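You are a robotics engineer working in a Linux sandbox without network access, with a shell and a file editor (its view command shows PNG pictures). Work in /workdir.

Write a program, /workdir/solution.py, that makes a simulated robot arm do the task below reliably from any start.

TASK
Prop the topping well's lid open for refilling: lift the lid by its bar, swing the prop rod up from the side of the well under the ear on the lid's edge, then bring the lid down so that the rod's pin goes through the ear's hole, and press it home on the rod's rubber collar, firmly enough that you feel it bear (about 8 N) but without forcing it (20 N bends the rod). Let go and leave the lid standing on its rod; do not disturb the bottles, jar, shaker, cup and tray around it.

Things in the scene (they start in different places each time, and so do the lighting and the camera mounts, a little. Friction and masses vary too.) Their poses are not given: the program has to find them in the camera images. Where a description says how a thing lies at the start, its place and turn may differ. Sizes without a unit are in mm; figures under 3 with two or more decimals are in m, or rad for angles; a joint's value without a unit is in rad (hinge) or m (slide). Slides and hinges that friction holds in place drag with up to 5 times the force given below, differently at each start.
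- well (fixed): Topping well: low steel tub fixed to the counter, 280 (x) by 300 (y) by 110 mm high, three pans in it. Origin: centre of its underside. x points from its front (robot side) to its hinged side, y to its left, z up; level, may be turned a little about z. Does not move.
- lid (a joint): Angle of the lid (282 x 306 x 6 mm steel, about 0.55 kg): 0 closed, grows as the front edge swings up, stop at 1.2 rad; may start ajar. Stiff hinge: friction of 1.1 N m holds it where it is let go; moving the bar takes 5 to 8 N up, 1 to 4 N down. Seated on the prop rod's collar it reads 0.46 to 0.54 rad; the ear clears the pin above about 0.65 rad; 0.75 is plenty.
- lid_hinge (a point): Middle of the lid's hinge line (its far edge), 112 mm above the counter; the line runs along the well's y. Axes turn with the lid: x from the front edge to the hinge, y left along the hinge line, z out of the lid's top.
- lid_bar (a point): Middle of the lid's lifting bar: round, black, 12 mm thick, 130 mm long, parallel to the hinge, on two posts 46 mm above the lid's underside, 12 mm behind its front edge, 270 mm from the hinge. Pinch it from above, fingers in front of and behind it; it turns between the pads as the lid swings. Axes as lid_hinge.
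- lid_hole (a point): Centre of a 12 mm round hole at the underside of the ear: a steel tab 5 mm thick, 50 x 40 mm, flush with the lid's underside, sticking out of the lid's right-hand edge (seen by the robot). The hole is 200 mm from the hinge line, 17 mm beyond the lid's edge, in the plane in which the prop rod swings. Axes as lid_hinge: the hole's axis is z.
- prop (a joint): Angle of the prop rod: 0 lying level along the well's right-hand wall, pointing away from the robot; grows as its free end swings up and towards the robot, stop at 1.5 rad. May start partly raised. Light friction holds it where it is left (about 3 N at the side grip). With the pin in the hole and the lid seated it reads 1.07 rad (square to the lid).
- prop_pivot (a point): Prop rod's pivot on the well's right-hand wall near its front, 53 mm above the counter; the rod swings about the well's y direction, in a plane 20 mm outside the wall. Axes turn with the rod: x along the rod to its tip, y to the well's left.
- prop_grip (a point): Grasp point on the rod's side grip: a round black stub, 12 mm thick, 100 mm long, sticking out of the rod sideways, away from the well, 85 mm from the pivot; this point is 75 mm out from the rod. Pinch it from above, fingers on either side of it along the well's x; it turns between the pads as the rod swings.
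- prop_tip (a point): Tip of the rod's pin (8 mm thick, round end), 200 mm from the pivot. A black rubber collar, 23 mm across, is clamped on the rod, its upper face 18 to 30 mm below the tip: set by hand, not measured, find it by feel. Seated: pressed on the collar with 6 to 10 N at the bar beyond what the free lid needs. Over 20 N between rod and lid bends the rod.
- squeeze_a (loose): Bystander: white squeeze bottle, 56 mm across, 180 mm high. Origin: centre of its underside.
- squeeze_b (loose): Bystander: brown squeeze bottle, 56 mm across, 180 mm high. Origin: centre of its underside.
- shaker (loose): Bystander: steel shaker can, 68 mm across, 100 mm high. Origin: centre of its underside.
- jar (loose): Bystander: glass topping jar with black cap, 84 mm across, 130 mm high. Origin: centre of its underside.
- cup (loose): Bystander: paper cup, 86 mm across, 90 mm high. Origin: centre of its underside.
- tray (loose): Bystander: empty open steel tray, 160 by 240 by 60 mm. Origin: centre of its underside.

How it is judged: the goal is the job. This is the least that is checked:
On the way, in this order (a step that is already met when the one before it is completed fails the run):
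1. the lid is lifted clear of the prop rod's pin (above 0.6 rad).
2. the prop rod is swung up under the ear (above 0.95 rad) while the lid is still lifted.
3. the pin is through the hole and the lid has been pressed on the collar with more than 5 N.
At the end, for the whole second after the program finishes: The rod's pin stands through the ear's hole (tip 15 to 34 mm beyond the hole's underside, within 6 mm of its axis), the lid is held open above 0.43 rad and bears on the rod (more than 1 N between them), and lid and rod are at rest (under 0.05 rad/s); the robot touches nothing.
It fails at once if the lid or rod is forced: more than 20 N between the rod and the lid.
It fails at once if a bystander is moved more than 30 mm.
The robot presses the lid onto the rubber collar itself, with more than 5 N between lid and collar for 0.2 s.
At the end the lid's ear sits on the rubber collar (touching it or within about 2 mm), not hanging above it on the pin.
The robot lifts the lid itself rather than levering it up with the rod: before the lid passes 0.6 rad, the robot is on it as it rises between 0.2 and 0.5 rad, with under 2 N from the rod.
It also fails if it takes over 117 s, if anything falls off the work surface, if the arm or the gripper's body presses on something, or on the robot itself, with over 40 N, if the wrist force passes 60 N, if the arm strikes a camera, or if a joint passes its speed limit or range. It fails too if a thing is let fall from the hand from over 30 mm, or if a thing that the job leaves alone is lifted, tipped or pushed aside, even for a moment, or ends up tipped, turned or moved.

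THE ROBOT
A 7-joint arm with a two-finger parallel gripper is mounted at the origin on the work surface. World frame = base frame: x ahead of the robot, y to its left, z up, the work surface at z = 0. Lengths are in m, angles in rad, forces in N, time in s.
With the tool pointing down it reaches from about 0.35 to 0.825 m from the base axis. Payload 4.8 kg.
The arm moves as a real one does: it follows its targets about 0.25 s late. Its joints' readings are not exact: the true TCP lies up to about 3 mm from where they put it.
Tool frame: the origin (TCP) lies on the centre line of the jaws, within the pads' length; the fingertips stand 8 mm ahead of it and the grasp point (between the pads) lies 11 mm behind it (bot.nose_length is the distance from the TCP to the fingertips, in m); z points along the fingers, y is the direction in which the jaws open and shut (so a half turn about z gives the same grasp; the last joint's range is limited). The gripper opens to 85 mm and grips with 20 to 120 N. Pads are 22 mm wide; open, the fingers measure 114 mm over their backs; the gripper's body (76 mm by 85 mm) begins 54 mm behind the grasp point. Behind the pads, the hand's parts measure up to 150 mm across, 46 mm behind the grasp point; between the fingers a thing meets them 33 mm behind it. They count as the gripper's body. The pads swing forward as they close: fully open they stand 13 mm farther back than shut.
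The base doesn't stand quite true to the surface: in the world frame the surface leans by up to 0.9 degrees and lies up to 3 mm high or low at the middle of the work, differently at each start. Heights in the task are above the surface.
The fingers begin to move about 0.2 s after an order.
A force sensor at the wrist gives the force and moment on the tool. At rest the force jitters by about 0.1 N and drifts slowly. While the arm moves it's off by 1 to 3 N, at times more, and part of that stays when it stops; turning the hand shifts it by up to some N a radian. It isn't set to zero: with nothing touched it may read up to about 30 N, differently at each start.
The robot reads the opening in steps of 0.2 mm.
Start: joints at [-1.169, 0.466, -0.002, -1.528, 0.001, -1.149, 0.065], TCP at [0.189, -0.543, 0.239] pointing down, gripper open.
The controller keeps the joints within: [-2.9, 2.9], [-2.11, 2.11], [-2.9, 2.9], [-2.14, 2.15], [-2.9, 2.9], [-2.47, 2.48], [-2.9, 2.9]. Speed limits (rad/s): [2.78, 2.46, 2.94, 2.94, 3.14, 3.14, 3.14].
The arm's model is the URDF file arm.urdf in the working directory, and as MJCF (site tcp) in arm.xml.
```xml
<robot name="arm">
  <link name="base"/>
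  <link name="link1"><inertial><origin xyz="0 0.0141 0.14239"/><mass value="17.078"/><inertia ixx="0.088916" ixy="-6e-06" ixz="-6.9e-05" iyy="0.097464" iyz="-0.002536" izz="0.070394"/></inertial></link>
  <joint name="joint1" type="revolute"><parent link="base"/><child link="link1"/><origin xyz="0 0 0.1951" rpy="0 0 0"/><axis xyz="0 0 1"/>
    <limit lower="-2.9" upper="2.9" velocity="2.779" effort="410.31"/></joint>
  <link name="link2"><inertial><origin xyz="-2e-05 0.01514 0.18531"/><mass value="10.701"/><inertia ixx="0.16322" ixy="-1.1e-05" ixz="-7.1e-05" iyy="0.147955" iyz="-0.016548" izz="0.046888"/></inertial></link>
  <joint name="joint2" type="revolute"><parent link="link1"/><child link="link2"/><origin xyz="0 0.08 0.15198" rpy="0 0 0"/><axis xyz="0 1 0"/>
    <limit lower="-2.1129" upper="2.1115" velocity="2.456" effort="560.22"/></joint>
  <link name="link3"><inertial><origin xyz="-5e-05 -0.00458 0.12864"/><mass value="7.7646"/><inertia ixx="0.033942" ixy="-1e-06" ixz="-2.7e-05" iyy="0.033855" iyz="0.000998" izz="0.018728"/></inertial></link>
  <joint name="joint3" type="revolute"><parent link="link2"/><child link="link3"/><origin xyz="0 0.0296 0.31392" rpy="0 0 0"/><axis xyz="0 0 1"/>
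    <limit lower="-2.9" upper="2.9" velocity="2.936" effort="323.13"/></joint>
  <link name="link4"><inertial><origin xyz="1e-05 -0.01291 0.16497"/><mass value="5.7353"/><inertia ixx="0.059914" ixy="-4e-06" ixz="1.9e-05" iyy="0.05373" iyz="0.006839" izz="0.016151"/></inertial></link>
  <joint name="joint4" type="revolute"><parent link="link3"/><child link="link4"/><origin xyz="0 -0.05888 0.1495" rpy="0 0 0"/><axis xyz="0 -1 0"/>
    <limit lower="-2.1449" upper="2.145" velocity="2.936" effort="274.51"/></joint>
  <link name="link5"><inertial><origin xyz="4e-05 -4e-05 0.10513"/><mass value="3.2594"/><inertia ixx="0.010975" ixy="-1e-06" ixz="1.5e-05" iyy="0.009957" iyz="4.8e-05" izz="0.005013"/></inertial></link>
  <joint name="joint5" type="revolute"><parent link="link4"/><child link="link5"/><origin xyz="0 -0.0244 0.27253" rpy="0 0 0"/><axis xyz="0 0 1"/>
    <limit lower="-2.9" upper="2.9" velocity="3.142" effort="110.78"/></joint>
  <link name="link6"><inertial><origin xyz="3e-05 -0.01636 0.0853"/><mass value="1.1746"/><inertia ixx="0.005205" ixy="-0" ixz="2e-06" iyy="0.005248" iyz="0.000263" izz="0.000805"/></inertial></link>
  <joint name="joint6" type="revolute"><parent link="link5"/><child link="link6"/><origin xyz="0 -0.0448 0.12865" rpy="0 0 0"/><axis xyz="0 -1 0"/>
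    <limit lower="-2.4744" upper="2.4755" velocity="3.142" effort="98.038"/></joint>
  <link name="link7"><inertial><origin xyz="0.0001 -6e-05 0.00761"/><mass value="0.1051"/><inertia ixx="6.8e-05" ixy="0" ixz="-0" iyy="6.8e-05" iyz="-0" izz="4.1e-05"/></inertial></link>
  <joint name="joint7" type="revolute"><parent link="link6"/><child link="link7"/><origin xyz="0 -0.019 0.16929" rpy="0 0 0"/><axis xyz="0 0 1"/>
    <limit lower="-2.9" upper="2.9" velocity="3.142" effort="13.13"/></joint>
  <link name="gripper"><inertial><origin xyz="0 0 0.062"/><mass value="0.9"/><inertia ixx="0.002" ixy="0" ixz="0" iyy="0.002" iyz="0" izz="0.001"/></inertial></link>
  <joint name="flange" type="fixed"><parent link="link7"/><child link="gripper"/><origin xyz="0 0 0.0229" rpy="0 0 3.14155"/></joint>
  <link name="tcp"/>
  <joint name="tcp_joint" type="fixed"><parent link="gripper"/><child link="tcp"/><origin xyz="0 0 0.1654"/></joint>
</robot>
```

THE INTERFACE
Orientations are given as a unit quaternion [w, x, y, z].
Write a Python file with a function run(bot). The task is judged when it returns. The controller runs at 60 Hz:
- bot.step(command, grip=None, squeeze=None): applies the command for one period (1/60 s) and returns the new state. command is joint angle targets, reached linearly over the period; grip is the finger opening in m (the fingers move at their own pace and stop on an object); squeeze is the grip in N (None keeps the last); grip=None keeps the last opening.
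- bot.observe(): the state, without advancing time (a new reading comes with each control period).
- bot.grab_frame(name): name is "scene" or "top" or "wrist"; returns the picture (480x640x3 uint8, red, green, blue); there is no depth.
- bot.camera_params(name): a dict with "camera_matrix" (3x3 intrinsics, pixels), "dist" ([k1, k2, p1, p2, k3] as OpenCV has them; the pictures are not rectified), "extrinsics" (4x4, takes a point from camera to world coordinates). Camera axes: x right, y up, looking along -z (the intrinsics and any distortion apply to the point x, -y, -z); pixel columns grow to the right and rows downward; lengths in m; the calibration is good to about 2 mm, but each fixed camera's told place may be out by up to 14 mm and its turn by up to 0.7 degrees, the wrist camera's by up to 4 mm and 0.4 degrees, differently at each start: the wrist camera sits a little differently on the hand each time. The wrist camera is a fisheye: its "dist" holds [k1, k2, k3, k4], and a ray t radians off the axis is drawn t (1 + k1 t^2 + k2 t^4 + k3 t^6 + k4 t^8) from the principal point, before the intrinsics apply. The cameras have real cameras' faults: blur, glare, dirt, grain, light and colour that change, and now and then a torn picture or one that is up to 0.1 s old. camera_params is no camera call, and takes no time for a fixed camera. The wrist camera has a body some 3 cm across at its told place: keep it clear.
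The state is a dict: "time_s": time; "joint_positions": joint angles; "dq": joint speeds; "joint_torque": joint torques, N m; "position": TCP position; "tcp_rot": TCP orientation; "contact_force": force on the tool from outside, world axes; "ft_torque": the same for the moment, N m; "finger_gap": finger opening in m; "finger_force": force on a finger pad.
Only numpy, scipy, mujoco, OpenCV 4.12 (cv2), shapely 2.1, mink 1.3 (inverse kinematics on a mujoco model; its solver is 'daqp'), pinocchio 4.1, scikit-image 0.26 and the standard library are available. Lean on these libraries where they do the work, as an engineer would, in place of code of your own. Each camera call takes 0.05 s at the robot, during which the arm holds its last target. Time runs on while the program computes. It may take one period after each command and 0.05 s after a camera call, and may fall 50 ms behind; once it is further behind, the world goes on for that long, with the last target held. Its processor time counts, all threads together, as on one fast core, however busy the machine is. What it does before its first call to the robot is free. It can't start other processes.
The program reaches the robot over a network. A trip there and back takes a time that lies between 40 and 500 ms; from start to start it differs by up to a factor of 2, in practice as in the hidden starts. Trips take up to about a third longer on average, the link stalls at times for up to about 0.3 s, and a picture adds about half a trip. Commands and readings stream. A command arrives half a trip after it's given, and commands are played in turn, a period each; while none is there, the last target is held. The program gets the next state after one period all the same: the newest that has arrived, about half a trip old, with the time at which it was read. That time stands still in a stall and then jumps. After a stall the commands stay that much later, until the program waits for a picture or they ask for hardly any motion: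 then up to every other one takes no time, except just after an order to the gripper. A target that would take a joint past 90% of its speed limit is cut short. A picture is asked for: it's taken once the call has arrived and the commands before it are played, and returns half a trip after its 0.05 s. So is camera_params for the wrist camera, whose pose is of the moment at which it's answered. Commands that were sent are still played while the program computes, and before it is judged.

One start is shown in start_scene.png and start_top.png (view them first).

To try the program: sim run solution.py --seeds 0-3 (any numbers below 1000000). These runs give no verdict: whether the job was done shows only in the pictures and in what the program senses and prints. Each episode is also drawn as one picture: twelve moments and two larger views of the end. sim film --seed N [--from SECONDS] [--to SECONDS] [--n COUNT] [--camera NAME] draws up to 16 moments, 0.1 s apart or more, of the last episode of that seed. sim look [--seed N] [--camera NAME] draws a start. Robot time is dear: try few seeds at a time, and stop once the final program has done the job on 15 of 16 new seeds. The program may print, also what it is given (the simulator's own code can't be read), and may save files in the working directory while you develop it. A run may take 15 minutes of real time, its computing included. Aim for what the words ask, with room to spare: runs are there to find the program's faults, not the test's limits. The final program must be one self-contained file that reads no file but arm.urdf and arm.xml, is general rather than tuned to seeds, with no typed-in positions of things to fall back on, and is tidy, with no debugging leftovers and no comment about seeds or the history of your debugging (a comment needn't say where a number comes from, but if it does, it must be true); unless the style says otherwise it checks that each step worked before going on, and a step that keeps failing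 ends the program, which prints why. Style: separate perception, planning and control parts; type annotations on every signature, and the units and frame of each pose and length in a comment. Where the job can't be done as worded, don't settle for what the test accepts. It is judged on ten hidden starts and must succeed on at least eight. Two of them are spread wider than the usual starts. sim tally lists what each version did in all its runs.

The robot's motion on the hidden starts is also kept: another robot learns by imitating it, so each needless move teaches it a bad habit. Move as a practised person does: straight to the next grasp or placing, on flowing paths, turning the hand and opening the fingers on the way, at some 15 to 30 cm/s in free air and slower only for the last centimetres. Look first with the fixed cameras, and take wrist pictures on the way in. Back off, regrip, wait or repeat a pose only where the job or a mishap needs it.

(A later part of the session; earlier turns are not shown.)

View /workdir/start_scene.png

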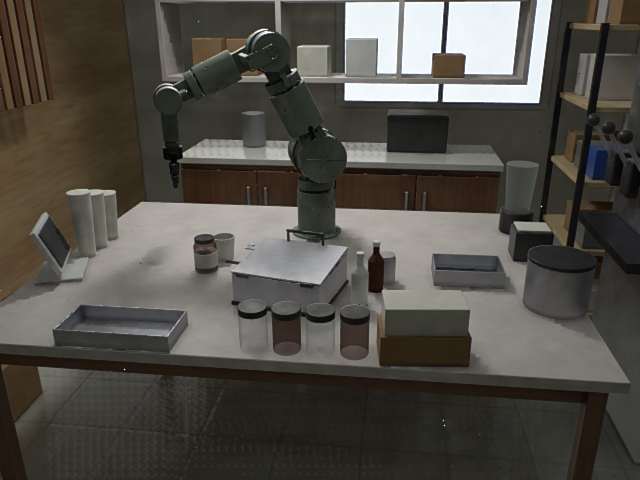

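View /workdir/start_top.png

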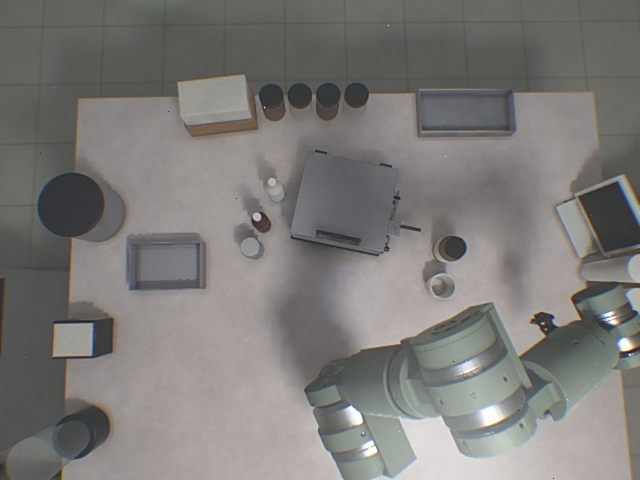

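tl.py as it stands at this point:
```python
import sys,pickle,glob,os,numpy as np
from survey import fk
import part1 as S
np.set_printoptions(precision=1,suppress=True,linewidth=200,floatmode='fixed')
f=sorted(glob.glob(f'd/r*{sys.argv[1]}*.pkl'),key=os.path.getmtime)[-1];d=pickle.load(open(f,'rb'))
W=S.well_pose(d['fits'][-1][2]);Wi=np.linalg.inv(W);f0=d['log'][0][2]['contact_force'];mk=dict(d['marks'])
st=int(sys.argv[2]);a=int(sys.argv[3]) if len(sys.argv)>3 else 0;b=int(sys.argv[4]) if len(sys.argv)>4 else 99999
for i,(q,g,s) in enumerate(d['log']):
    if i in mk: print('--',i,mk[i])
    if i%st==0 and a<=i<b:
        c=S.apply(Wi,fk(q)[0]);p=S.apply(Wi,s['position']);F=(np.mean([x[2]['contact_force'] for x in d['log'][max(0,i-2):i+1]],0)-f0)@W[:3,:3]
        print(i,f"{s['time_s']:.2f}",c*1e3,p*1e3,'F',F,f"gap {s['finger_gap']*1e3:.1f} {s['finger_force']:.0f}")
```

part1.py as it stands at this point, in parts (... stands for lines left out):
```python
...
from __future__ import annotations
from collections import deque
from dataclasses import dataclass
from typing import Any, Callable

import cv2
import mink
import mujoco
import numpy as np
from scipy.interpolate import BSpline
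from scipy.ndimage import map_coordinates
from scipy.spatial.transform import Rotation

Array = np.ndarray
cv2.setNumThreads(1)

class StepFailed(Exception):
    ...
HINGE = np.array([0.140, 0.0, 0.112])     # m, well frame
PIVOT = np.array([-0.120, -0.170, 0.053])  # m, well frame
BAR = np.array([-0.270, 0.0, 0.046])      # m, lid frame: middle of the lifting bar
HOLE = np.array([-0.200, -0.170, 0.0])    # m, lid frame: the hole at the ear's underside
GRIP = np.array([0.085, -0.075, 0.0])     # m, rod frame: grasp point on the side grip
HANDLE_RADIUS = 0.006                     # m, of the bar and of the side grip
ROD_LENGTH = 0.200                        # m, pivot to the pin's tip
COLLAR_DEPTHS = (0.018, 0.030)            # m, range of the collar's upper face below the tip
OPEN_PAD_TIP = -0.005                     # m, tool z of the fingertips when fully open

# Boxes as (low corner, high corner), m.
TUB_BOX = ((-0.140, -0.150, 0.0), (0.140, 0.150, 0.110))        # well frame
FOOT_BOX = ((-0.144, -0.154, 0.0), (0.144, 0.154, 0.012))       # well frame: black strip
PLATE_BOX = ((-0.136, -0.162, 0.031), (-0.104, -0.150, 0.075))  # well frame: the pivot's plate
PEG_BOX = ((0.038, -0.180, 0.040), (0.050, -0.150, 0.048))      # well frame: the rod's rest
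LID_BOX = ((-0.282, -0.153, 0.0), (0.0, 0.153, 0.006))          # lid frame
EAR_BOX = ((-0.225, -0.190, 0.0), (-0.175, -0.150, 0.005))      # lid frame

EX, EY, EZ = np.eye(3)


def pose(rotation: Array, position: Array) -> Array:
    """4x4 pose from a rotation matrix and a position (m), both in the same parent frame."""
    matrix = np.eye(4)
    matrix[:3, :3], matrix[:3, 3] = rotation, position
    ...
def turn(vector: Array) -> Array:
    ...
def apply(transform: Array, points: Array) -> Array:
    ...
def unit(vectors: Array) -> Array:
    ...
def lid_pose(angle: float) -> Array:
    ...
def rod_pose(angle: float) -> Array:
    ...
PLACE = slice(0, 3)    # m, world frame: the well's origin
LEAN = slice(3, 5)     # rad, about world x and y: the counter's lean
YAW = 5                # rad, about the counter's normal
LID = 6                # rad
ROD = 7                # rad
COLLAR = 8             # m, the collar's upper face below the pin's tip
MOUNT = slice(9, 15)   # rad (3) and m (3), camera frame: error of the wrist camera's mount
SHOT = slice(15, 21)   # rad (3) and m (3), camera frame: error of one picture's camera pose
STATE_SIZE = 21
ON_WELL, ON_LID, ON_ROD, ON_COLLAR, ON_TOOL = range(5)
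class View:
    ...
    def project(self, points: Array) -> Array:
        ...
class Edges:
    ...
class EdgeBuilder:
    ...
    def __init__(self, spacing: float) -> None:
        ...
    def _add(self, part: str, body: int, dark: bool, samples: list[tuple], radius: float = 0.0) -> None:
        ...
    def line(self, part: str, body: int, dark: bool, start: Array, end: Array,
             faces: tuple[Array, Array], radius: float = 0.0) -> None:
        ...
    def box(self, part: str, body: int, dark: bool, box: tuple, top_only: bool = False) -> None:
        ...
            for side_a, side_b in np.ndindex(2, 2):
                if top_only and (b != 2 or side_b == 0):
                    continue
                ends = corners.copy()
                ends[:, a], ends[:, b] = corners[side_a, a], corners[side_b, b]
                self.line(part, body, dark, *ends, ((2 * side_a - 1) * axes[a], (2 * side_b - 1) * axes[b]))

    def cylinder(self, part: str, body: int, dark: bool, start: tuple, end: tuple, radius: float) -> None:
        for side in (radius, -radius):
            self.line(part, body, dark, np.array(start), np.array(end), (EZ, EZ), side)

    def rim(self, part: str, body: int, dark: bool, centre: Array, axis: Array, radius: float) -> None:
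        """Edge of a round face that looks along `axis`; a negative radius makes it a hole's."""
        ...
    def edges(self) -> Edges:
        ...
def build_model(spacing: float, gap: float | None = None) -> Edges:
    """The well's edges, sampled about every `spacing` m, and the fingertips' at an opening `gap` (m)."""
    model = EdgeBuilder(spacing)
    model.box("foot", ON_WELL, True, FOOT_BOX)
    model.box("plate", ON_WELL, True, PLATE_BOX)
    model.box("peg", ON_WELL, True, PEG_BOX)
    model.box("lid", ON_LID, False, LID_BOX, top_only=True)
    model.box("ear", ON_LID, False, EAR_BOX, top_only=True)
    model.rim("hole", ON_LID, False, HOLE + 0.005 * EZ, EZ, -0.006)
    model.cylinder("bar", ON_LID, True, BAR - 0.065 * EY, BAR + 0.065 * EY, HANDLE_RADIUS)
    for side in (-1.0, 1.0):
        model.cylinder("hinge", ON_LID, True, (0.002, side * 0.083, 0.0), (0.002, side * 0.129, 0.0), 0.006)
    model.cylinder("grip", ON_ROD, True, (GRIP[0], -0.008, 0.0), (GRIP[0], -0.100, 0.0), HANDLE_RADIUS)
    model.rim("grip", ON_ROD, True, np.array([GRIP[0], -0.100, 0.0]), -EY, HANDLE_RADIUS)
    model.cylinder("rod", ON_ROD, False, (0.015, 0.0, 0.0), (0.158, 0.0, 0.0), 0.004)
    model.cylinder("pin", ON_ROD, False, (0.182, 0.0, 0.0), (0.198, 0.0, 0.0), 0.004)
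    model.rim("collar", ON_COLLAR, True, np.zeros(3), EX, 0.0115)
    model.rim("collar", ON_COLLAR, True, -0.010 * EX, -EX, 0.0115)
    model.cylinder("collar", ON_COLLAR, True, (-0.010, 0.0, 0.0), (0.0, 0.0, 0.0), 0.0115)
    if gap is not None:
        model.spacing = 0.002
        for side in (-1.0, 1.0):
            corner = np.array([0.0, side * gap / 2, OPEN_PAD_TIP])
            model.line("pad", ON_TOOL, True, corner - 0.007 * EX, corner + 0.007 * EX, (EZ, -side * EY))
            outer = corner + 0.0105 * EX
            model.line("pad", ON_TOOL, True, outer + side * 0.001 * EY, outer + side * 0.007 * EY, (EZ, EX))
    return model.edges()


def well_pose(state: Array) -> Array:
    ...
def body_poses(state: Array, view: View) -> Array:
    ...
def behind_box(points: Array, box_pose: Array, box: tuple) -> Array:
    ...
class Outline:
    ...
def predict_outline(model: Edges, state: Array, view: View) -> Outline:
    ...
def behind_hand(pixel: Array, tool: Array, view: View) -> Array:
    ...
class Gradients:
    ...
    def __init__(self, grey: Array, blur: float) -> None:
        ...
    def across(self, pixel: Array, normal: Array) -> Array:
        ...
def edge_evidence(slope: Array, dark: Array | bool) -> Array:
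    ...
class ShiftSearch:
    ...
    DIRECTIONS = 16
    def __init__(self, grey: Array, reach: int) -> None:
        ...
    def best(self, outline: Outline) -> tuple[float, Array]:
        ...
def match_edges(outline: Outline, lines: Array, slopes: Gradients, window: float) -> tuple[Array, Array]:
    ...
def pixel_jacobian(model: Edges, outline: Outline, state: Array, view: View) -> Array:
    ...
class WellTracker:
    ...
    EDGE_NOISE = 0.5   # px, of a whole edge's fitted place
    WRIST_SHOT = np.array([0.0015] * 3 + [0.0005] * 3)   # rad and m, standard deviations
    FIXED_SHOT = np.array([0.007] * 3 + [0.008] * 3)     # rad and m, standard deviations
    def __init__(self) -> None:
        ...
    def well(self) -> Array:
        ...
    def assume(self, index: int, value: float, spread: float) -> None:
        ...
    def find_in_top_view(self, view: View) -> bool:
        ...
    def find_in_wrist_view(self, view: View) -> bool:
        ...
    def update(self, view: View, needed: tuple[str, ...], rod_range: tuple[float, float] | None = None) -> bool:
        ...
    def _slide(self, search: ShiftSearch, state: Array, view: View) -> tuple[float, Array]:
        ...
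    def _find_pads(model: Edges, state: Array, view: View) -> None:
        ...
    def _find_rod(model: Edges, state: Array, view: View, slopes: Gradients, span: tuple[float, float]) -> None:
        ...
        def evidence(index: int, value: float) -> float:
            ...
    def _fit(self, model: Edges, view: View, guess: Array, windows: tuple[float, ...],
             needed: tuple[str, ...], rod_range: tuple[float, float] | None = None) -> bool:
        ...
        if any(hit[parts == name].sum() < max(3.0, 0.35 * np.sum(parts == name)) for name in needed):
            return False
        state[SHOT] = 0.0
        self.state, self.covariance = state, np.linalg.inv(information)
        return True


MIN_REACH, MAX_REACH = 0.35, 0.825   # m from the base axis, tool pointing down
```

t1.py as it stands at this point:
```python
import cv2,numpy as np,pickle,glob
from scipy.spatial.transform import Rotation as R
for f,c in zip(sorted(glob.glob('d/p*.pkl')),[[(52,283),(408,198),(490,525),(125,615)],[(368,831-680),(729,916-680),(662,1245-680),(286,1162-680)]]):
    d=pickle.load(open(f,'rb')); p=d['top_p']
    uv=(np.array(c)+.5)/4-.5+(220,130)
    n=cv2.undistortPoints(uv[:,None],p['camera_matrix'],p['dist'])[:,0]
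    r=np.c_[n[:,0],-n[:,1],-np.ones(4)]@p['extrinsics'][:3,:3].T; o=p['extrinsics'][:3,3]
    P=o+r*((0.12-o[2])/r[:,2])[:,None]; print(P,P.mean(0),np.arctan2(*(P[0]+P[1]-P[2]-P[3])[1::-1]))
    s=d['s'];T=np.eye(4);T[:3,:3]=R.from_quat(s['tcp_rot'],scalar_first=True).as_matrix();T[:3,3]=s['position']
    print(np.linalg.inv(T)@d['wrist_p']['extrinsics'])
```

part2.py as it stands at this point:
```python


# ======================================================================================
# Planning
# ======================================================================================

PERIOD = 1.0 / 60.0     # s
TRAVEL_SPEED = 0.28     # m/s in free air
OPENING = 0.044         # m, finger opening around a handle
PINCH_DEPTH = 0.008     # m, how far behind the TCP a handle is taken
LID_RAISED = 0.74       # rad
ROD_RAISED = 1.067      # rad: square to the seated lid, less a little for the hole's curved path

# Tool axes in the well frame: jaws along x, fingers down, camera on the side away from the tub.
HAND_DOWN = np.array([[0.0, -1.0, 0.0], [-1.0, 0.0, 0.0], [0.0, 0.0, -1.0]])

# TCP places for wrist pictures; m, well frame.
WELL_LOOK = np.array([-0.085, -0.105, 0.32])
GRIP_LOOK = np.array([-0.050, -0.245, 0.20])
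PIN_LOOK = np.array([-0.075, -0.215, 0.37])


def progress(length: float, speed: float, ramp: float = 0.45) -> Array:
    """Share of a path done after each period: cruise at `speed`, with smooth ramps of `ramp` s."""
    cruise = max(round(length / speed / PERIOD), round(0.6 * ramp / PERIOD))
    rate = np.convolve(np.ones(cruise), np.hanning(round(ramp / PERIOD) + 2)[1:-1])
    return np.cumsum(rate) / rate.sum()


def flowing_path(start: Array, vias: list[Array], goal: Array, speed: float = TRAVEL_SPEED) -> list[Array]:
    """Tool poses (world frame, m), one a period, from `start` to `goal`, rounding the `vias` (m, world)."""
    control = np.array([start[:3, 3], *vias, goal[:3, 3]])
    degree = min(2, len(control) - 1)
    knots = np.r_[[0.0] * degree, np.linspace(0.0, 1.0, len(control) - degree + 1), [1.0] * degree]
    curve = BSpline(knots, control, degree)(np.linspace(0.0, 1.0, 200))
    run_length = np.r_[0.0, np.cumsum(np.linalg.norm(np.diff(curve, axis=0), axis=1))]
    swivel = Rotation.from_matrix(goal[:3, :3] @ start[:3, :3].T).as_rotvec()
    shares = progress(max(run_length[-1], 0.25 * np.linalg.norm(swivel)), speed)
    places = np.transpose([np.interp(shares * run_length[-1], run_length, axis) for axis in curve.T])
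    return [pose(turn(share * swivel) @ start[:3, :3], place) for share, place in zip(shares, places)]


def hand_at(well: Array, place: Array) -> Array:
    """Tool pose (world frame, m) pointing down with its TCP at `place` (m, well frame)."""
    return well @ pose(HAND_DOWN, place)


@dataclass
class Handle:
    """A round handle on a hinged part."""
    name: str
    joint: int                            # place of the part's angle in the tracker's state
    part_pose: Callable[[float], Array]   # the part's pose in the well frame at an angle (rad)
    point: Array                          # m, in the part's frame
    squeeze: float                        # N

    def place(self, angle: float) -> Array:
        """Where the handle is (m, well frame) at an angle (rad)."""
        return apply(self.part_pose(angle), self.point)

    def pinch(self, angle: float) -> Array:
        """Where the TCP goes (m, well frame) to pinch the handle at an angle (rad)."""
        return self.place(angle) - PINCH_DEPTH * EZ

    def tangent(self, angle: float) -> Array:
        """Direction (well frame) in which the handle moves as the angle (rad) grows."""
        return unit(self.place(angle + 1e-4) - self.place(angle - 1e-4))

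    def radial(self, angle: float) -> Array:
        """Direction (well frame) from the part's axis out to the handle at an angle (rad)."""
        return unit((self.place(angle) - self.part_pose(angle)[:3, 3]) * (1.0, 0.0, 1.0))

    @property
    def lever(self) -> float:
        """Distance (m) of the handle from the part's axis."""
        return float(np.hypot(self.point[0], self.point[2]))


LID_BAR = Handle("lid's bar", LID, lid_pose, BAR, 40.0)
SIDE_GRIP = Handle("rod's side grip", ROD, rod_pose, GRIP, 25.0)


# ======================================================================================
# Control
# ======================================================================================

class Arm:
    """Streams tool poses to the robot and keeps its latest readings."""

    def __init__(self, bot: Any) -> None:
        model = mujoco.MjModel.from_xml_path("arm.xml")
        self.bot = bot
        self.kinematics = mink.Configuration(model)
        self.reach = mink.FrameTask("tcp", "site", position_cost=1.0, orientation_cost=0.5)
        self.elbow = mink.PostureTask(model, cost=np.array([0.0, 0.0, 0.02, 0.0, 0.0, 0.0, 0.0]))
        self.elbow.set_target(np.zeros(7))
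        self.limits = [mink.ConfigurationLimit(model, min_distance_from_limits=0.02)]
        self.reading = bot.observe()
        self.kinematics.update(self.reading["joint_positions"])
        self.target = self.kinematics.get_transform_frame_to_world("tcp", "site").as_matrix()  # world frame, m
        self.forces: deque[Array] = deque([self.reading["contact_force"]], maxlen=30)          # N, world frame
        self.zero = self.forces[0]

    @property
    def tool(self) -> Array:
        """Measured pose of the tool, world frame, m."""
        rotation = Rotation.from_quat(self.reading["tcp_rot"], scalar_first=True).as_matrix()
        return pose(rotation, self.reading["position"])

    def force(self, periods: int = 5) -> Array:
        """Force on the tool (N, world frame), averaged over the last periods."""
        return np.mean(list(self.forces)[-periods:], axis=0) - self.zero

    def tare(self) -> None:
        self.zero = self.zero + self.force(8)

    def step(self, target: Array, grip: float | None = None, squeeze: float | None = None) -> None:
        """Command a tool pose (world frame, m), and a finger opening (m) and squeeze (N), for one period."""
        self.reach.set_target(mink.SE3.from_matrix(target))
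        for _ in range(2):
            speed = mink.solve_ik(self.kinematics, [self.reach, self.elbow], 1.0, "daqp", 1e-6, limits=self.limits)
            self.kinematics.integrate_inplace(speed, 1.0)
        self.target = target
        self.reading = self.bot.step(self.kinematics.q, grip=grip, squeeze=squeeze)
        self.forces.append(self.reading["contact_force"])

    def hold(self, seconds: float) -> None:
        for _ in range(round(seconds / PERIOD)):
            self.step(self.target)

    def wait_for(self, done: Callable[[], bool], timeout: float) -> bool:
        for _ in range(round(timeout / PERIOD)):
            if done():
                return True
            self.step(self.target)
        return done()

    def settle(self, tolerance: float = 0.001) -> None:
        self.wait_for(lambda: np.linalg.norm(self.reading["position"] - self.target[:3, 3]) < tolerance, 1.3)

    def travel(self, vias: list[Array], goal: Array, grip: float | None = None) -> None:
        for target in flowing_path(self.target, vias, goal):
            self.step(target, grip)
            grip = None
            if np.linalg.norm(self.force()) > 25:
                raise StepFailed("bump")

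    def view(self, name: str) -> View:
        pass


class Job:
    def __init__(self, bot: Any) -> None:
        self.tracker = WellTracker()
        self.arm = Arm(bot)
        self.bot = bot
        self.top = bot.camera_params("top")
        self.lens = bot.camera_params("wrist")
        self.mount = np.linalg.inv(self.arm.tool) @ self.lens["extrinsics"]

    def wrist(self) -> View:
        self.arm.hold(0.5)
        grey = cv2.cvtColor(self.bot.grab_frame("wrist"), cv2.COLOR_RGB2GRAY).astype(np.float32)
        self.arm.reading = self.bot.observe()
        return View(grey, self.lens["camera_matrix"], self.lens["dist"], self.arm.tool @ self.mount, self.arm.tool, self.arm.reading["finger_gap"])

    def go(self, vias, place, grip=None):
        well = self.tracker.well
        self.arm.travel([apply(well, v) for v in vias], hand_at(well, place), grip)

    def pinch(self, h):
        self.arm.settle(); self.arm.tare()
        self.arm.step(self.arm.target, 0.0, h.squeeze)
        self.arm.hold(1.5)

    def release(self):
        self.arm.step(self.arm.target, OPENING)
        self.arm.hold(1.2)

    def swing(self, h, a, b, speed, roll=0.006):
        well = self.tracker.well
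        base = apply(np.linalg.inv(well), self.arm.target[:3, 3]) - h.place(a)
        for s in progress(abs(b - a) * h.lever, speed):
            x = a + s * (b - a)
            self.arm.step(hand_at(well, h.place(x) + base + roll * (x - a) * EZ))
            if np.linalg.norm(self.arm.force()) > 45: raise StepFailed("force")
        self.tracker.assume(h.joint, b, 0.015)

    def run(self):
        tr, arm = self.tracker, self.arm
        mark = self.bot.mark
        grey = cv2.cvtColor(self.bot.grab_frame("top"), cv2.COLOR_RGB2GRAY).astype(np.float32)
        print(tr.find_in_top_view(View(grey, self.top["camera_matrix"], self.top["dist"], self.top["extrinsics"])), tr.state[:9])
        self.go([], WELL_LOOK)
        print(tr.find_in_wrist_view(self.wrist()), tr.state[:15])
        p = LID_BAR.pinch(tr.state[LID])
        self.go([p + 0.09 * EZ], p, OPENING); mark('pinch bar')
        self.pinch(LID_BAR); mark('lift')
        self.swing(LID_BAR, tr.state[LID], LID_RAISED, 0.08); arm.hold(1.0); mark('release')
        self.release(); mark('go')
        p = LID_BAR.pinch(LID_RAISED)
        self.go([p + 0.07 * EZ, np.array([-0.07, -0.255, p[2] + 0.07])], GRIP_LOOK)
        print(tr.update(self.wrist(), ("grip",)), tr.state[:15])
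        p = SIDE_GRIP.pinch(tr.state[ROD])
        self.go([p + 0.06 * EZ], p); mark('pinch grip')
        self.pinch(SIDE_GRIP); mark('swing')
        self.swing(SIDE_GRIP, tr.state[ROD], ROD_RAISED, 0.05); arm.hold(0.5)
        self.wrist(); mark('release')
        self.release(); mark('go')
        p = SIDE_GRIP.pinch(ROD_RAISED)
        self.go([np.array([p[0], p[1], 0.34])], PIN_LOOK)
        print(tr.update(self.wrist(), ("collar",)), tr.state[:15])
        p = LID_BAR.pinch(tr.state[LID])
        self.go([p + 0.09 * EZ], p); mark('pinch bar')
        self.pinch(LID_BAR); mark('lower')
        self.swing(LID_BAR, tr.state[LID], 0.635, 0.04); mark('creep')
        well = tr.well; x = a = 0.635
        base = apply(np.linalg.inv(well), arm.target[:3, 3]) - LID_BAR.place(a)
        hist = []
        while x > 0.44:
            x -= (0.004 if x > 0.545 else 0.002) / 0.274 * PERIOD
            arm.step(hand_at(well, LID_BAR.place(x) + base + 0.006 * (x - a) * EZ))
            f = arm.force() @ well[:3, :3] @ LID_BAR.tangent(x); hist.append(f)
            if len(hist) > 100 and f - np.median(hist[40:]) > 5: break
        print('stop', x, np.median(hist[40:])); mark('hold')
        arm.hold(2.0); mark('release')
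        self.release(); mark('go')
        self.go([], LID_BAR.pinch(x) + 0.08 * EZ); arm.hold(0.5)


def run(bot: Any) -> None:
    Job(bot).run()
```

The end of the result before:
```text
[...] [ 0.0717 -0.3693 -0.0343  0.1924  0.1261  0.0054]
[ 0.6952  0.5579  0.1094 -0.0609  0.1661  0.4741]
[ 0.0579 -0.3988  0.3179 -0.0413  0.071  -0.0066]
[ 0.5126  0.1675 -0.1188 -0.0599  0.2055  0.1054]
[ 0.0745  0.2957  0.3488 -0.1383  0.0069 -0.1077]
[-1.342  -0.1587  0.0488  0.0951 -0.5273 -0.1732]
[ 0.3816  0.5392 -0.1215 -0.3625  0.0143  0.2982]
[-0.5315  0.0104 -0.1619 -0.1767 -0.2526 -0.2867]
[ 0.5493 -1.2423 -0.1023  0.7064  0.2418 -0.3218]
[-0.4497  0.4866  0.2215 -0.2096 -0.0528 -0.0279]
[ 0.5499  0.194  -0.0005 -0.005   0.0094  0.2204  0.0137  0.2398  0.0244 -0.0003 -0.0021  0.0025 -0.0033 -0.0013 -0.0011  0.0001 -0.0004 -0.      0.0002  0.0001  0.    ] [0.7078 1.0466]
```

```bash
cd /workdir; python - <<'E'
s=open('part1.py').read()
a=s.index("# Boxes as (low");b=s.index("EX, EY, EZ =")
s=s[:a]+'''MIN_REACH, MAX_REACH = 0.35, 0.825        # m from the base axis, tool pointing down

# Boxes as (low corner, high corner), m, with their edges where the wrist camera sees them.
TUB_BOX = ((-0.140, -0.150, 0.0), (0.140, 0.150, 0.110))            # well frame
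FOOT_BOX = ((-0.1443, -0.1535, 0.0), (0.1443, 0.1535, 0.0115))      # well frame: black strip
PLATE_BOX = ((-0.1367, -0.162, 0.030), (-0.1033, -0.150, 0.076))    # well frame: the pivot's plate
PEG_BOX = ((0.0393, -0.1784, 0.0428), (0.0505, -0.150, 0.0487))     # well frame: the rod's rest
LID_BOX = ((-0.282, -0.1527, 0.0), (-0.0013, 0.1527, 0.006))        # lid frame
EAR_BOX = ((-0.2249, -0.1902, 0.0), (-0.1751, -0.150, 0.005))       # lid frame

'''+s[b:]
s=s.replace('''OPEN_PAD_TIP = -0.005                     # m, tool z of the fingertips when fully open

''','''OPEN_PAD_TIP = -0.005                     # m, tool z of the fingertips when fully open
''')
s=s.replace("\n\nMIN_REACH, MAX_REACH = 0.35, 0.825   # m from the base axis, tool pointing down\n","")
a=s.index('    model.rim("hole"');b=s.index("    if gap is not None:")
s=s[:a]+'''    # The radii of round parts are those at which their outlines show in wrist pictures.
    model.rim("hole", ON_LID, False, HOLE + 0.005 * EZ, EZ, -0.0066)
    model.cylinder("bar", ON_LID, True, BAR - 0.065 * EY, BAR + 0.065 * EY, 0.0057)
    for side in (-1.0, 1.0):
        model.cylinder("hinge", ON_LID, True, (0.002, side * 0.083, 0.0), (0.002, side * 0.129, 0.0), 0.0058)
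    model.cylinder("boss", ON_ROD, True, -0.007 * EY, 0.007 * EY, 0.0082)
    model.cylinder("grip", ON_ROD, True, (GRIP[0], -0.008, 0.0), (GRIP[0], -0.099, 0.0), 0.0055)
    model.rim("grip", ON_ROD, True, np.array([GRIP[0], -0.0986, 0.0]), -EY, 0.0055)
    model.cylinder("rod", ON_ROD, False, 0.015 * EX, 0.158 * EX, 0.0037)
    model.cylinder("pin", ON_ROD, False, 0.182 * EX, 0.198 * EX, 0.0036)
    model.rim("collar", ON_COLLAR, True, np.zeros(3), EX, 0.0111)
    model.rim("collar", ON_COLLAR, True, -0.009 * EX, -EX, 0.0111)
    model.cylinder("collar", ON_COLLAR, True, -0.009 * EX, np.zeros(3), 0.0111)
'''+s[b:]
s=s.replace("start: tuple, end: tuple, radius","start: ArrayLike, end: ArrayLike, radius").replace("from scipy.interpolate","from numpy.typing import ArrayLike\nfrom scipy.interpolate")
s=s.replace("from scipy.spatial","from scipy.optimize import brentq\nfrom scipy.spatial")
open('part1.py','w').write(s)
E
cat > part2.py <<'E'


# ======================================================================================
# Planning
# ======================================================================================

PERIOD = 1.0 / 60.0     # s
TRAVEL_SPEED = 0.28     # m/s in free air
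OPENING = 0.044         # m, finger opening around a handle
PINCH_DEPTH = 0.008     # m, how far behind the TCP a handle is taken
LID_RAISED = 0.73       # rad
LID_CLEAR = 0.68        # rad: the least at which the rod is swung under the ear
ROD_RAISED = 1.067      # rad: square to the seated lid, less a little for the hole's curved path
ROD_TOLERANCE = 0.011   # rad: about the pin's play in the hole
SEATED_RANGE = (0.44, 0.56)   # rad, lid angles at which a contact can be the collar's

# Tool axes in the well frame: jaws along x, fingers down, camera on the side away from the tub.
HAND_DOWN = np.array([[0.0, -1.0, 0.0], [-1.0, 0.0, 0.0], [0.0, 0.0, -1.0]])

# Tool poses for wrist pictures, each on the way to the next grasp; m, well frame.
WELL_LOOK = pose(HAND_DOWN, np.array([-0.085, -0.105, 0.32]))
GRIP_LOOK = pose(turn(0.28 * EX) @ HAND_DOWN, np.array([-0.045, -0.245, 0.18]))
PIN_LOOK = pose(HAND_DOWN, np.array([-0.075, -0.175, 0.37]))


def progress(length: float, speed: float, ramp: float = 0.45) -> Array:
    """Share of a path (`length` m) done after each period, at `speed` m/s with smooth ramps of `ramp` s."""
    cruise = max(round(length / speed / PERIOD), round(0.6 * ramp / PERIOD))
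    rate = np.convolve(np.ones(cruise), np.hanning(round(ramp / PERIOD) + 2)[1:-1])
    return np.cumsum(rate) / rate.sum()


def flowing_path(start: Array, vias: list[Array], goal: Array) -> list[Array]:
    """Tool poses, one a period, from pose `start` to pose `goal`, rounding the points `vias`; m, world frame."""
    control = np.array([start[:3, 3], *vias, goal[:3, 3]])
    degree = min(2, len(control) - 1)
    knots = np.r_[[0.0] * degree, np.linspace(0.0, 1.0, len(control) - degree + 1), [1.0] * degree]
    curve = BSpline(knots, control, degree)(np.linspace(0.0, 1.0, 200))
    run_length = np.r_[0.0, np.cumsum(np.linalg.norm(np.diff(curve, axis=0), axis=1))]
    swivel = Rotation.from_matrix(goal[:3, :3] @ start[:3, :3].T).as_rotvec()
    shares = progress(max(run_length[-1], 0.25 * np.linalg.norm(swivel)), TRAVEL_SPEED)
    places = np.transpose([np.interp(shares * run_length[-1], run_length, axis) for axis in curve.T])
    return [pose(turn(share * swivel) @ start[:3, :3], place) for share, place in zip(shares, places)]


def lid_angle_meeting(depth: float) -> float:
    """Lid angle (rad) at which the ear's underside is `depth` m below the raised pin's tip."""
    spot = apply(rod_pose(ROD_RAISED), (ROD_LENGTH - depth) * EX) - HINGE
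    return float(np.arctan2(spot[2], -spot[0]))


@dataclass
class Handle:
    """A round handle on a hinged part, pinched from above with the jaws along the well's x."""
    name: str
    joint: int                            # place of the part's angle in the tracker's state
    part_pose: Callable[[float], Array]   # the part's pose (m, well frame) at an angle (rad)
    point: Array                          # m, in the part's frame
    squeeze: float                        # N
    speed: float                          # m/s along its arc

    @property
    def lever(self) -> float:
        """Distance (m) of the handle from the part's axis."""
        return float(np.hypot(self.point[0], self.point[2]))

    def place(self, angle: float) -> Array:
        """Where the handle is (m, well frame) at an angle (rad)."""
        return apply(self.part_pose(angle), self.point)

    def angle_at(self, x: float) -> float:
        """The angle (rad) that puts the handle at `x` (m, well frame); the jaws fix only this coordinate."""
        ends = sorted(self.place(angle)[0] for angle in (0.0, 1.5))
        return brentq(lambda angle: self.place(angle)[0] - np.clip(x, *ends), 0.0, 1.5, xtol=1e-5)

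    def tangent(self, angle: float) -> Array:
        """Direction (well frame) in which the handle moves as the angle (rad) grows."""
        return unit(self.place(angle + 1e-4) - self.place(angle - 1e-4))

    def grasp(self, angle: float) -> Array:
        """Tool pose (m, well frame) that has the handle between the pads at an angle (rad)."""
        return pose(HAND_DOWN, self.place(angle) - PINCH_DEPTH * EZ)

    def above(self, angle: float, height: float) -> Array:
        """The point (m, well frame) `height` m over the grasp at an angle (rad)."""
        return self.grasp(angle)[:3, 3] + height * EZ


LID_BAR = Handle("lid's bar", LID, lid_pose, BAR, squeeze=30.0, speed=0.10)
SIDE_GRIP = Handle("rod's side grip", ROD, rod_pose, GRIP, squeeze=20.0, speed=0.06)


def beside_ear(place: Array) -> Array:
    """Corner (m, well frame) over the side grip at which the hand passes the raised lid; near `place` in x."""
    return np.array([place[0], SIDE_GRIP.place(0.0)[1] - 0.008, PIN_LOOK[2, 3] + 0.01])


# ======================================================================================
# Control
# ======================================================================================

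ARM_LAG = 0.3            # s by which the arm trails its targets
BUMP_FORCE = 20.0        # N in free air
JAM_FORCE = 48.0         # N while holding a handle
SEAT_FORCE = 8.0         # N at the bar, beyond what the free lid needs
SEAT_STIFFNESS = 4000.0  # N/m of commanded travel at the bar
TRIES = 3


class Arm:
    """Streams tool poses to the robot and keeps its readings."""

    def __init__(self, bot: Any) -> None:
        model = mujoco.MjModel.from_xml_path("arm.xml")
        self.bot = bot
        self.kinematics = mink.Configuration(model)
        self.reach = mink.FrameTask("tcp", "site", position_cost=1.0, orientation_cost=0.5)
        self.elbow = mink.PostureTask(model, cost=np.array([0.0, 0.0, 0.02, 0.0, 0.0, 0.0, 0.0]))
        self.elbow.set_target(np.zeros(7))
        self.limits = [mink.ConfigurationLimit(model, min_distance_from_limits=0.02)]
        self.reading = bot.observe()
        self.kinematics.update(self.reading["joint_positions"])
        self.target = self.tool                                          # m, world frame
        self.forces = deque([self.reading["contact_force"]], maxlen=12)  # N, world frame
        self.zero = self.forces[0]                                       # N, world frame
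        self.stale = 0                                                   # periods without a new reading

    @property
    def tool(self) -> Array:
        """Measured pose of the tool, m, world frame."""
        rotation = Rotation.from_quat(self.reading["tcp_rot"], scalar_first=True).as_matrix()
        return pose(rotation, self.reading["position"])

    @property
    def gap(self) -> float:
        """Finger opening, m."""
        return self.reading["finger_gap"]

    @property
    def force(self) -> Array:
        """Force on the tool over the last 0.1 s; N, world frame."""
        return np.mean(list(self.forces)[-6:], axis=0) - self.zero

    def tare(self) -> None:
        """Take the present force as that of touching nothing."""
        self.zero = np.mean(self.forces, axis=0)

    def step(self, target: Array, grip: float | None = None, squeeze: float | None = None) -> None:
        """Command a tool pose (m, world frame), a finger opening (m) and a squeeze (N) for one period."""
        self.reach.set_target(mink.SE3.from_matrix(target))
        for _ in range(2):
            rate = mink.solve_ik(self.kinematics, [self.reach, self.elbow], 1.0, "daqp", 1e-6, limits=self.limits)
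            self.kinematics.integrate_inplace(rate, 1.0)
        if np.linalg.norm(self.reach.compute_error(self.kinematics)[:3]) > 0.003:
            raise StepFailed("the hand's path is out of the arm's reach")
        before, self.target = self.reading["time_s"], target
        self.reading = self.bot.step(self.kinematics.q, grip=grip, squeeze=squeeze)
        self.stale = self.stale + 1 if self.reading["time_s"] == before else 0
        self.forces.append(self.reading["contact_force"])

    def hold_until(self, done: Callable[[], bool], timeout: float) -> bool:
        """Keep the target until `done`, for `timeout` s at most."""
        for _ in range(round(timeout / PERIOD)):
            if done():
                return True
            self.step(self.target)
        return done()

    def hold(self, seconds: float) -> None:
        self.hold_until(lambda: False, seconds)

    def travel(self, vias: list[Array], goal: Array, grip: float | None = None) -> None:
        """Go through free air to pose `goal` by the points `vias` (m, world frame), setting the opening (m)."""
        for number, target in enumerate(flowing_path(self.target, vias, goal)):
            self.step(target, grip if number == 0 else None)
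            if np.linalg.norm(self.force) > BUMP_FORCE:
                raise StepFailed("the hand met something on its way")


class Cameras:
    """Takes pictures and pairs them with their cameras' poses."""

    def __init__(self, bot: Any, arm: Arm) -> None:
        self.bot, self.arm = bot, arm
        self.first_top = self.top()
        asked = bot.observe()["time_s"]
        self.lens = bot.camera_params("wrist")
        arm.reading = bot.observe()
        self.trip = arm.reading["time_s"] - asked                        # s, to the robot and back
        self.mount = np.linalg.inv(arm.tool) @ self.lens["extrinsics"]   # m, tool frame

    def _grey(self, name: str) -> Array:
        return cv2.cvtColor(self.bot.grab_frame(name), cv2.COLOR_RGB2GRAY).astype(np.float32)

    def top(self) -> View:
        lens = self.bot.camera_params("top")
        return View(self._grey("top"), lens["camera_matrix"], lens["dist"], lens["extrinsics"])

    def wrist(self) -> View:
        self.arm.hold(ARM_LAG + 0.15)
        grey = self._grey("wrist")
        self.arm.reading = self.bot.observe()
        tool = self.arm.tool
        return View(grey, self.lens["camera_matrix"], self.lens["dist"], tool @ self.mount, tool, self.arm.gap)


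class Hold:
    """The hand on a handle: turns its part, giving way to forces that only strain the hinge."""
    GIVE = 0.00012      # m/s per N
    SLACK = 3.0         # N not given way to
    MAX_GIVE = 0.012    # m

    def __init__(self, arm: Arm, handle: Handle, well: Array, angle: float, trip: float) -> None:
        """`well` is the well's pose (m, world frame), `angle` the part's (rad), `trip` the link's round trip (s)."""
        self.arm, self.handle, self.well, self.angle = arm, handle, well, angle
        self.to_well = np.linalg.inv(well)
        self.offset = np.zeros(3)                           # m, well frame: hand off its planned arc
        self.delay = round((1.3 * trip + ARM_LAG + 0.1) / PERIOD)   # periods from a command to its reading
        self.sent = [angle]                                 # rad, commanded angles

    @property
    def felt_angle(self) -> float:
        """The part's angle (rad) by where the jaws are."""
        return self.handle.angle_at(apply(self.to_well, self.arm.reading["position"])[0])

    @property
    def under_way(self) -> float:
        """Turn (rad) that has been commanded but cannot show in the readings yet."""
        return self.angle - self.sent[max(0, len(self.sent) - 1 - self.delay - self.arm.stale)]

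    @property
    def drive(self) -> float:
        """Force (N) with which the hand turns the part towards larger angles."""
        return float(-self.arm.force @ self.well[:3, :3] @ self.handle.tangent(self.felt_angle))

    @property
    def holding(self) -> bool:
        return abs(self.arm.gap - 2 * HANDLE_RADIUS) < 0.004 and self.arm.reading["finger_force"] > 8.0

    def close(self) -> bool:
        """Pinch the handle once the jaws are centred on it; says whether it is between the pads."""
        def centred() -> bool:
            miss = (self.arm.reading["position"] - self.arm.target[:3, 3]) @ self.well[:3, :3]
            return abs(miss[0]) < 0.0012 and np.linalg.norm(miss) < 0.004

        self.arm.hold_until(centred, 2.0)
        self.arm.tare()
        self.arm.step(self.arm.target, 0.0, 20.0)
        self.arm.hold_until(lambda: self.arm.reading["finger_force"] > 8.0 or self.arm.gap < 0.004, 2.5)
        self.arm.step(self.arm.target, None, self.handle.squeeze)
        return self.holding

    def open(self) -> None:
        self.arm.step(self.arm.target, OPENING)
        if not self.arm.hold_until(lambda: self.arm.gap > 0.018, 2.5):
            raise StepFailed("the fingers do not open")

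    def step(self, angle: float) -> None:
        """Command the part to `angle` (rad) for one period."""
        force, tangent = self.arm.force @ self.well[:3, :3], self.handle.tangent(self.felt_angle)
        if np.linalg.norm(force) > JAM_FORCE:
            raise StepFailed(f"the {self.handle.name} is jammed")
        if self.arm.gap < HANDLE_RADIUS:
            raise StepFailed(f"the {self.handle.name} slipped out of the fingers")
        strain = force - (force @ tangent) * tangent
        if self.arm.stale < 4:
            self.offset += self.GIVE * PERIOD * unit(strain) * max(0.0, np.linalg.norm(strain) - self.SLACK)
            self.offset = np.clip(self.offset, -self.MAX_GIVE, self.MAX_GIVE)
        self.angle = angle
        self.sent.append(angle)
        self.arm.step(self.well @ pose(np.eye(3), self.offset) @ self.handle.grasp(angle))

    def turn_to(self, goal: float, tolerance: float) -> float:
        """Turn the part to `goal` within `tolerance` (rad), making up for the arm's sag; returns the felt angle."""
        sense, rate = np.sign(goal - self.angle), 0.0
        top_rate = self.handle.speed / self.handle.lever
        for _ in range(round(12.0 / PERIOD)):
            short = sense * (goal - self.felt_angle)
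            if short < tolerance and abs(self.under_way) < tolerance + max(short, 0.0):
                return self.felt_angle
            left = short - sense * self.under_way
            if short > 0.25:
                left = sense * (goal - self.angle)
            rate = min(rate + top_rate * PERIOD / 0.5, top_rate, max(0.0, 4.0 * left))
            self.step(self.angle + sense * rate * PERIOD)
        raise StepFailed(f"the {self.handle.name} does not reach its place")

    def press_home(self, collar_depth: float) -> float | None:
        """Lower the lid over the pin until it bears on the collar, seen about `collar_depth` m below the tip.

        Near each place where the lid may meet the rod, no more travel is kept under way than would
        build up a safe force. Returns the force borne (N at the bar), or None if the lid stops short.
        """
        lever, rate = self.handle.lever, 0.0
        doubt = 0.003 / lever   # rad
        tip, collar = lid_angle_meeting(0.0), lid_angle_meeting(collar_depth)
        free_drives: deque[float] = deque(maxlen=60)   # N, while the lid sinks freely
        borne_for, free = 0.0, None
        for _ in range(round(30.0 / PERIOD)):
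            angle, drive = self.felt_angle, self.drive
            bearing = 0.0 if free is None else free - drive
            moving = self.sent[0] - self.angle + self.under_way > 0.04
            if moving and (bearing < 1.5 or angle > tip + doubt):
                free_drives.append(drive)
                free = float(np.median(free_drives))
            if angle < SEATED_RANGE[0]:
                raise StepFailed("the lid sinks without meeting the rod's collar")
            borne_for = borne_for + PERIOD if bearing > SEAT_FORCE - 1.0 else 0.0
            if borne_for > 0.4:
                print('seat', angle, collar, free, bearing)
                return bearing if angle < SEATED_RANGE[1] else None
            next_contact = tip if angle > tip - 2 * doubt else collar
            room = max(0.0, angle - next_contact - doubt) + (SEAT_FORCE - bearing) / SEAT_STIFFNESS / lever
            rate = min(rate + 0.5 * PERIOD, 0.05 / lever, max(0.0, 5.0 * (room + self.under_way)))
            self.step(self.angle - rate * PERIOD)
        raise StepFailed("the lid does not come to bear on the rod")


class Job:
    """The steps of the job in their order, each checked before the next."""

    def __init__(self, bot: Any) -> None:
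        self.tracker = WellTracker()
        self.arm = Arm(bot)
        self.cameras = Cameras(bot, self.arm)

    def angle(self, handle: Handle) -> float:
        """Estimated angle (rad) of the handle's part."""
        return max(0.0, self.tracker.state[handle.joint])

    def go(self, vias: list[Array], goal: Array, grip: float | None = None) -> None:
        """Travel to a tool pose by the points `vias` (m, well frame), setting the opening `grip` (m)."""
        well = self.tracker.well
        self.arm.travel([apply(well, via) for via in vias], well @ goal, grip)

    def look(self, fit: Callable[[View], bool], what: str) -> None:
        if not any(fit(self.cameras.wrist()) for _ in range(TRIES)):
            raise StepFailed(f"the wrist camera cannot make out {what}")

    def take(self, handle: Handle, vias: list[Array]) -> Hold:
        """Go to a handle by the points `vias` (m, well frame) and pinch it."""
        self.go(vias, handle.grasp(self.angle(handle)), OPENING)
        hold = Hold(self.arm, handle, self.tracker.well, self.angle(handle), self.cameras.trip)
        self.arm.bot.mark('pinch')
        if not hold.close():
            raise StepFailed(f"the {handle.name} is not between the fingers")
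        self.arm.bot.mark('held')
        return hold

    def find_well(self) -> None:
        views = (self.cameras.top() if attempt else self.cameras.first_top for attempt in range(TRIES))
        if not any(self.tracker.find_in_top_view(view) for view in views):
            raise StepFailed("the top camera cannot find the well")
        self.go([], WELL_LOOK)
        self.look(self.tracker.find_in_wrist_view, "the lid and its bar")

    def raise_lid(self, hold: Hold) -> None:
        angle = hold.turn_to(LID_RAISED, 0.02)
        self.arm.bot.mark('open')
        hold.open()
        if angle < LID_CLEAR:
            raise StepFailed("the lid is not clear of the pin")
        self.tracker.assume(LID, angle, 0.006)

    def raise_rod(self) -> None:
        over_bar = LID_BAR.above(self.angle(LID_BAR), 0.07)
        self.go([over_bar, beside_ear(GRIP_LOOK[:3, 3])], GRIP_LOOK)
        self.look(lambda view: self.tracker.update(view, ("grip",), (-0.02, 0.6)), "the rod's side grip")
        print(self.tracker.state[:15])
        vias, bias = [SIDE_GRIP.above(self.angle(SIDE_GRIP), 0.05)], 0.0
        for _ in range(TRIES):
            hold = self.take(SIDE_GRIP, vias)
            felt = hold.turn_to(ROD_RAISED + bias, 0.003)
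            self.arm.bot.mark('open')
            hold.open()
            self.tracker.assume(ROD, felt - bias, 0.03)
            vias = [beside_ear(SIDE_GRIP.place(felt))]
            self.go(vias, PIN_LOOK)
            self.look(lambda view: self.tracker.update(view, ("grip", "collar")), "the raised rod")
            print('felt', felt, self.tracker.state[:15])
            if abs(self.angle(SIDE_GRIP) - ROD_RAISED) < ROD_TOLERANCE:
                return
            bias = felt - self.angle(SIDE_GRIP)
        raise StepFailed("the pin cannot be lined up with the hole")

    def run(self) -> None:
        self.find_well()
        print(self.cameras.trip, self.tracker.state[:15])
        self.raise_lid(self.take(LID_BAR, [LID_BAR.above(self.angle(LID_BAR), 0.09)]))
        print(self.tracker.state[LID])
        self.raise_rod()
        hold = self.take(LID_BAR, [LID_BAR.above(self.angle(LID_BAR), 0.09)])
        print(hold.press_home(self.tracker.state[COLLAR]))
        self.arm.bot.mark('open')
        hold.open()
        self.go([], pose(HAND_DOWN, LID_BAR.above(hold.felt_angle, 0.07)))
        self.arm.hold(0.5)


def run(bot: Any) -> None:
    try:
        Job(bot).run()
    except StepFailed as failure:
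        print(f"Stopped: {failure}.")
E
cat part1.py part2.py devwrap.py > dev.py; sim run dev.py --seeds 1; sed -i 's/^        print(i,f.*/        h=S.lid_pose;t=np.array([np.sin(np.arccos((.14-p[0])\/.2739)),0,(.14-p[0])\/.2739]);print(i,f"{s["time_s"]:.2f}",c*1e3,p*1e3,"F",F,f"gap {s["finger_gap"]*1e3:.1f} {s["finger_force"]:.0f}", f"phi {np.arccos((.14-p[0])\/.2739)-.1688:.3f} Ft {F@t:.1f}" if p[1]>-.05 else "")/' tl.py;  python tl.py 344499 10 260
```

```text
seed 1: ran (10.92 s, 0.28 s of it while the program computed)
  peaks (forces smoothed over 0.04 s; joint_speed as a share of its limit): {'wrist_N': 54.05, 'joint_speed': 0.25}
  printed:
    0.21660000000000001 [ 0.5502  0.1949 -0.0033 -0.0073  0.0058  0.2228  0.0208  0.2254  0.0239  0.0016 -0.0005  0.0009 -0.0028 -0.0023  0.0006]
    Stopped: the lid's bar is jammed.
    log 344499_18265
seed 1 drawn, picture: /workdir/pics/film_5_1.png
1 run
260 5.51 [-128.9   -0.1  161.3] [-109.3  -38.0  273.3] F [-0.1 -0.2  0.4] gap 44.0 0 phi 0.258 Ft 0.3
270 5.66 [-129.0   -0.0  155.6] [-116.4  -18.7  240.1] F [ 0.3  0.3 -0.0] gap 44.0 0 phi 0.191 Ft 0.1
-- 272 pinch
280 5.81 [-129.0    0.0  155.6] [-122.6   -5.9  202.9] F [-0.3  0.6 -1.0] gap 44.0 0 phi 0.119 Ft -1.0
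290 5.99 [-129.0    0.0  155.6] [-128.6   -0.4  168.7] F [-1.4 -0.1 -1.2] gap 44.0 0 phi 0.029 Ft -1.4
300 6.16 [-129.0   -0.0  155.6] [-128.9    0.4  158.8] F [ 0.0  0.1 -0.6] gap 44.0 0 phi 0.023 Ft -0.5
310 6.33 [-129.0   -0.0  155.6] [-128.2    0.5  157.6] F [-0.2 -0.1 -0.1] gap 44.0 0 phi 0.036 Ft -0.1
320 6.50 [-129.0    0.0  155.6] [-128.3    0.5  157.1] F [-0.2 -0.1 -0.1] gap 44.0 0 phi 0.034 Ft -0.2
330 6.67 [-129.0   -0.0  155.6] [-128.3    0.5  156.9] F [-0.2 -0.0 -0.1] gap 34.5 0 phi 0.033 Ft -0.1
340 6.82 [-129.0   -0.0  155.6] [-129.0    0.4  156.5] F [-10.7   0.7   2.2] gap 12.1 16 phi 0.021 Ft 0.1
-- 342 held
350 7.01 [-128.7    0.0  158.1] [-130.0    0.4  155.3] F [1.0 2.0 1.6] gap 11.1 24 phi 0.001 Ft 1.8
360 7.17 [-126.9    0.0  166.0] [-130.0    0.4  155.2] F [-0.9  1.8  1.9] gap 10.9 33 phi 0.001 Ft 1.7
370 7.28 [-123.5    0.0  179.1] [-130.0    0.4  155.2] F [-0.9  1.8  1.9] gap 10.9 33 phi 0.001 Ft 1.7
380 7.51 [-118.5    0.0  195.0] [-130.0    0.4  156.3] F [11.9  2.4 -8.8] gap 10.9 32 phi 0.001 Ft -6.6
390 7.66 [-112.3    0.0  210.5] [-128.8    0.5  162.1] F [ 9.7 -5.5 -9.2] gap 10.9 32 phi 0.024 Ft -7.2
400 7.81 [-105.2   -0.0  225.6] [-126.6    0.5  171.9] F [ 10.0 -10.1  -9.8] gap 10.9 32 phi 0.063 Ft -7.2
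410 7.99 [-97.1  -0.2 240.3] [-122.2    0.6  187.6] F [  8.1 -18.4 -10.2] gap 10.9 31 phi 0.125 Ft -7.4
420 8.16 [-88.2  -0.5 254.4] [-117.0    0.4  202.5] F [  1.0 -15.9  -8.6] gap 10.9 31 phi 0.184 Ft -7.7
430 8.34 [-78.6  -0.7 268.1] [-110.4    0.2  218.6] F [ -8.8 -12.0  -4.5] gap 10.9 31 phi 0.249 Ft -7.7
440 8.49 [-68.4  -0.9 281.1] [-104.2    0.1  231.5] F [-17.3  -8.8  -0.4] gap 10.9 32 phi 0.301 Ft -8.2
450 8.68 [-57.5  -1.0 293.7] [-95.0  -0.1 248.1] F [-25.0  -7.0   5.2] gap 10.9 32 phi 0.370 Ft -8.3
460 8.82 [-46.2  -1.2 305.3] [-86.3  -0.1 261.9] F [-23.1  -9.7   6.4] gap 10.9 32 phi 0.430 Ft -7.8
470 9.01 [-40.3  -1.3 311.2] [-74.3  -0.2 278.3] F [-27.1  -8.5  10.9] gap 10.9 32 phi 0.503 Ft -8.3
480 9.18 [-39.7  -1.5 312.4] [-64.1  -0.3 290.6] F [-33.2  -7.1  19.4] gap 10.9 33 phi 0.561 Ft -7.7
490 9.33 [-39.3  -1.6 313.7] [-54.2  -0.4 301.1] F [-39.6  -7.6  28.8] gap 10.9 34 phi 0.614 Ft -7.6
```

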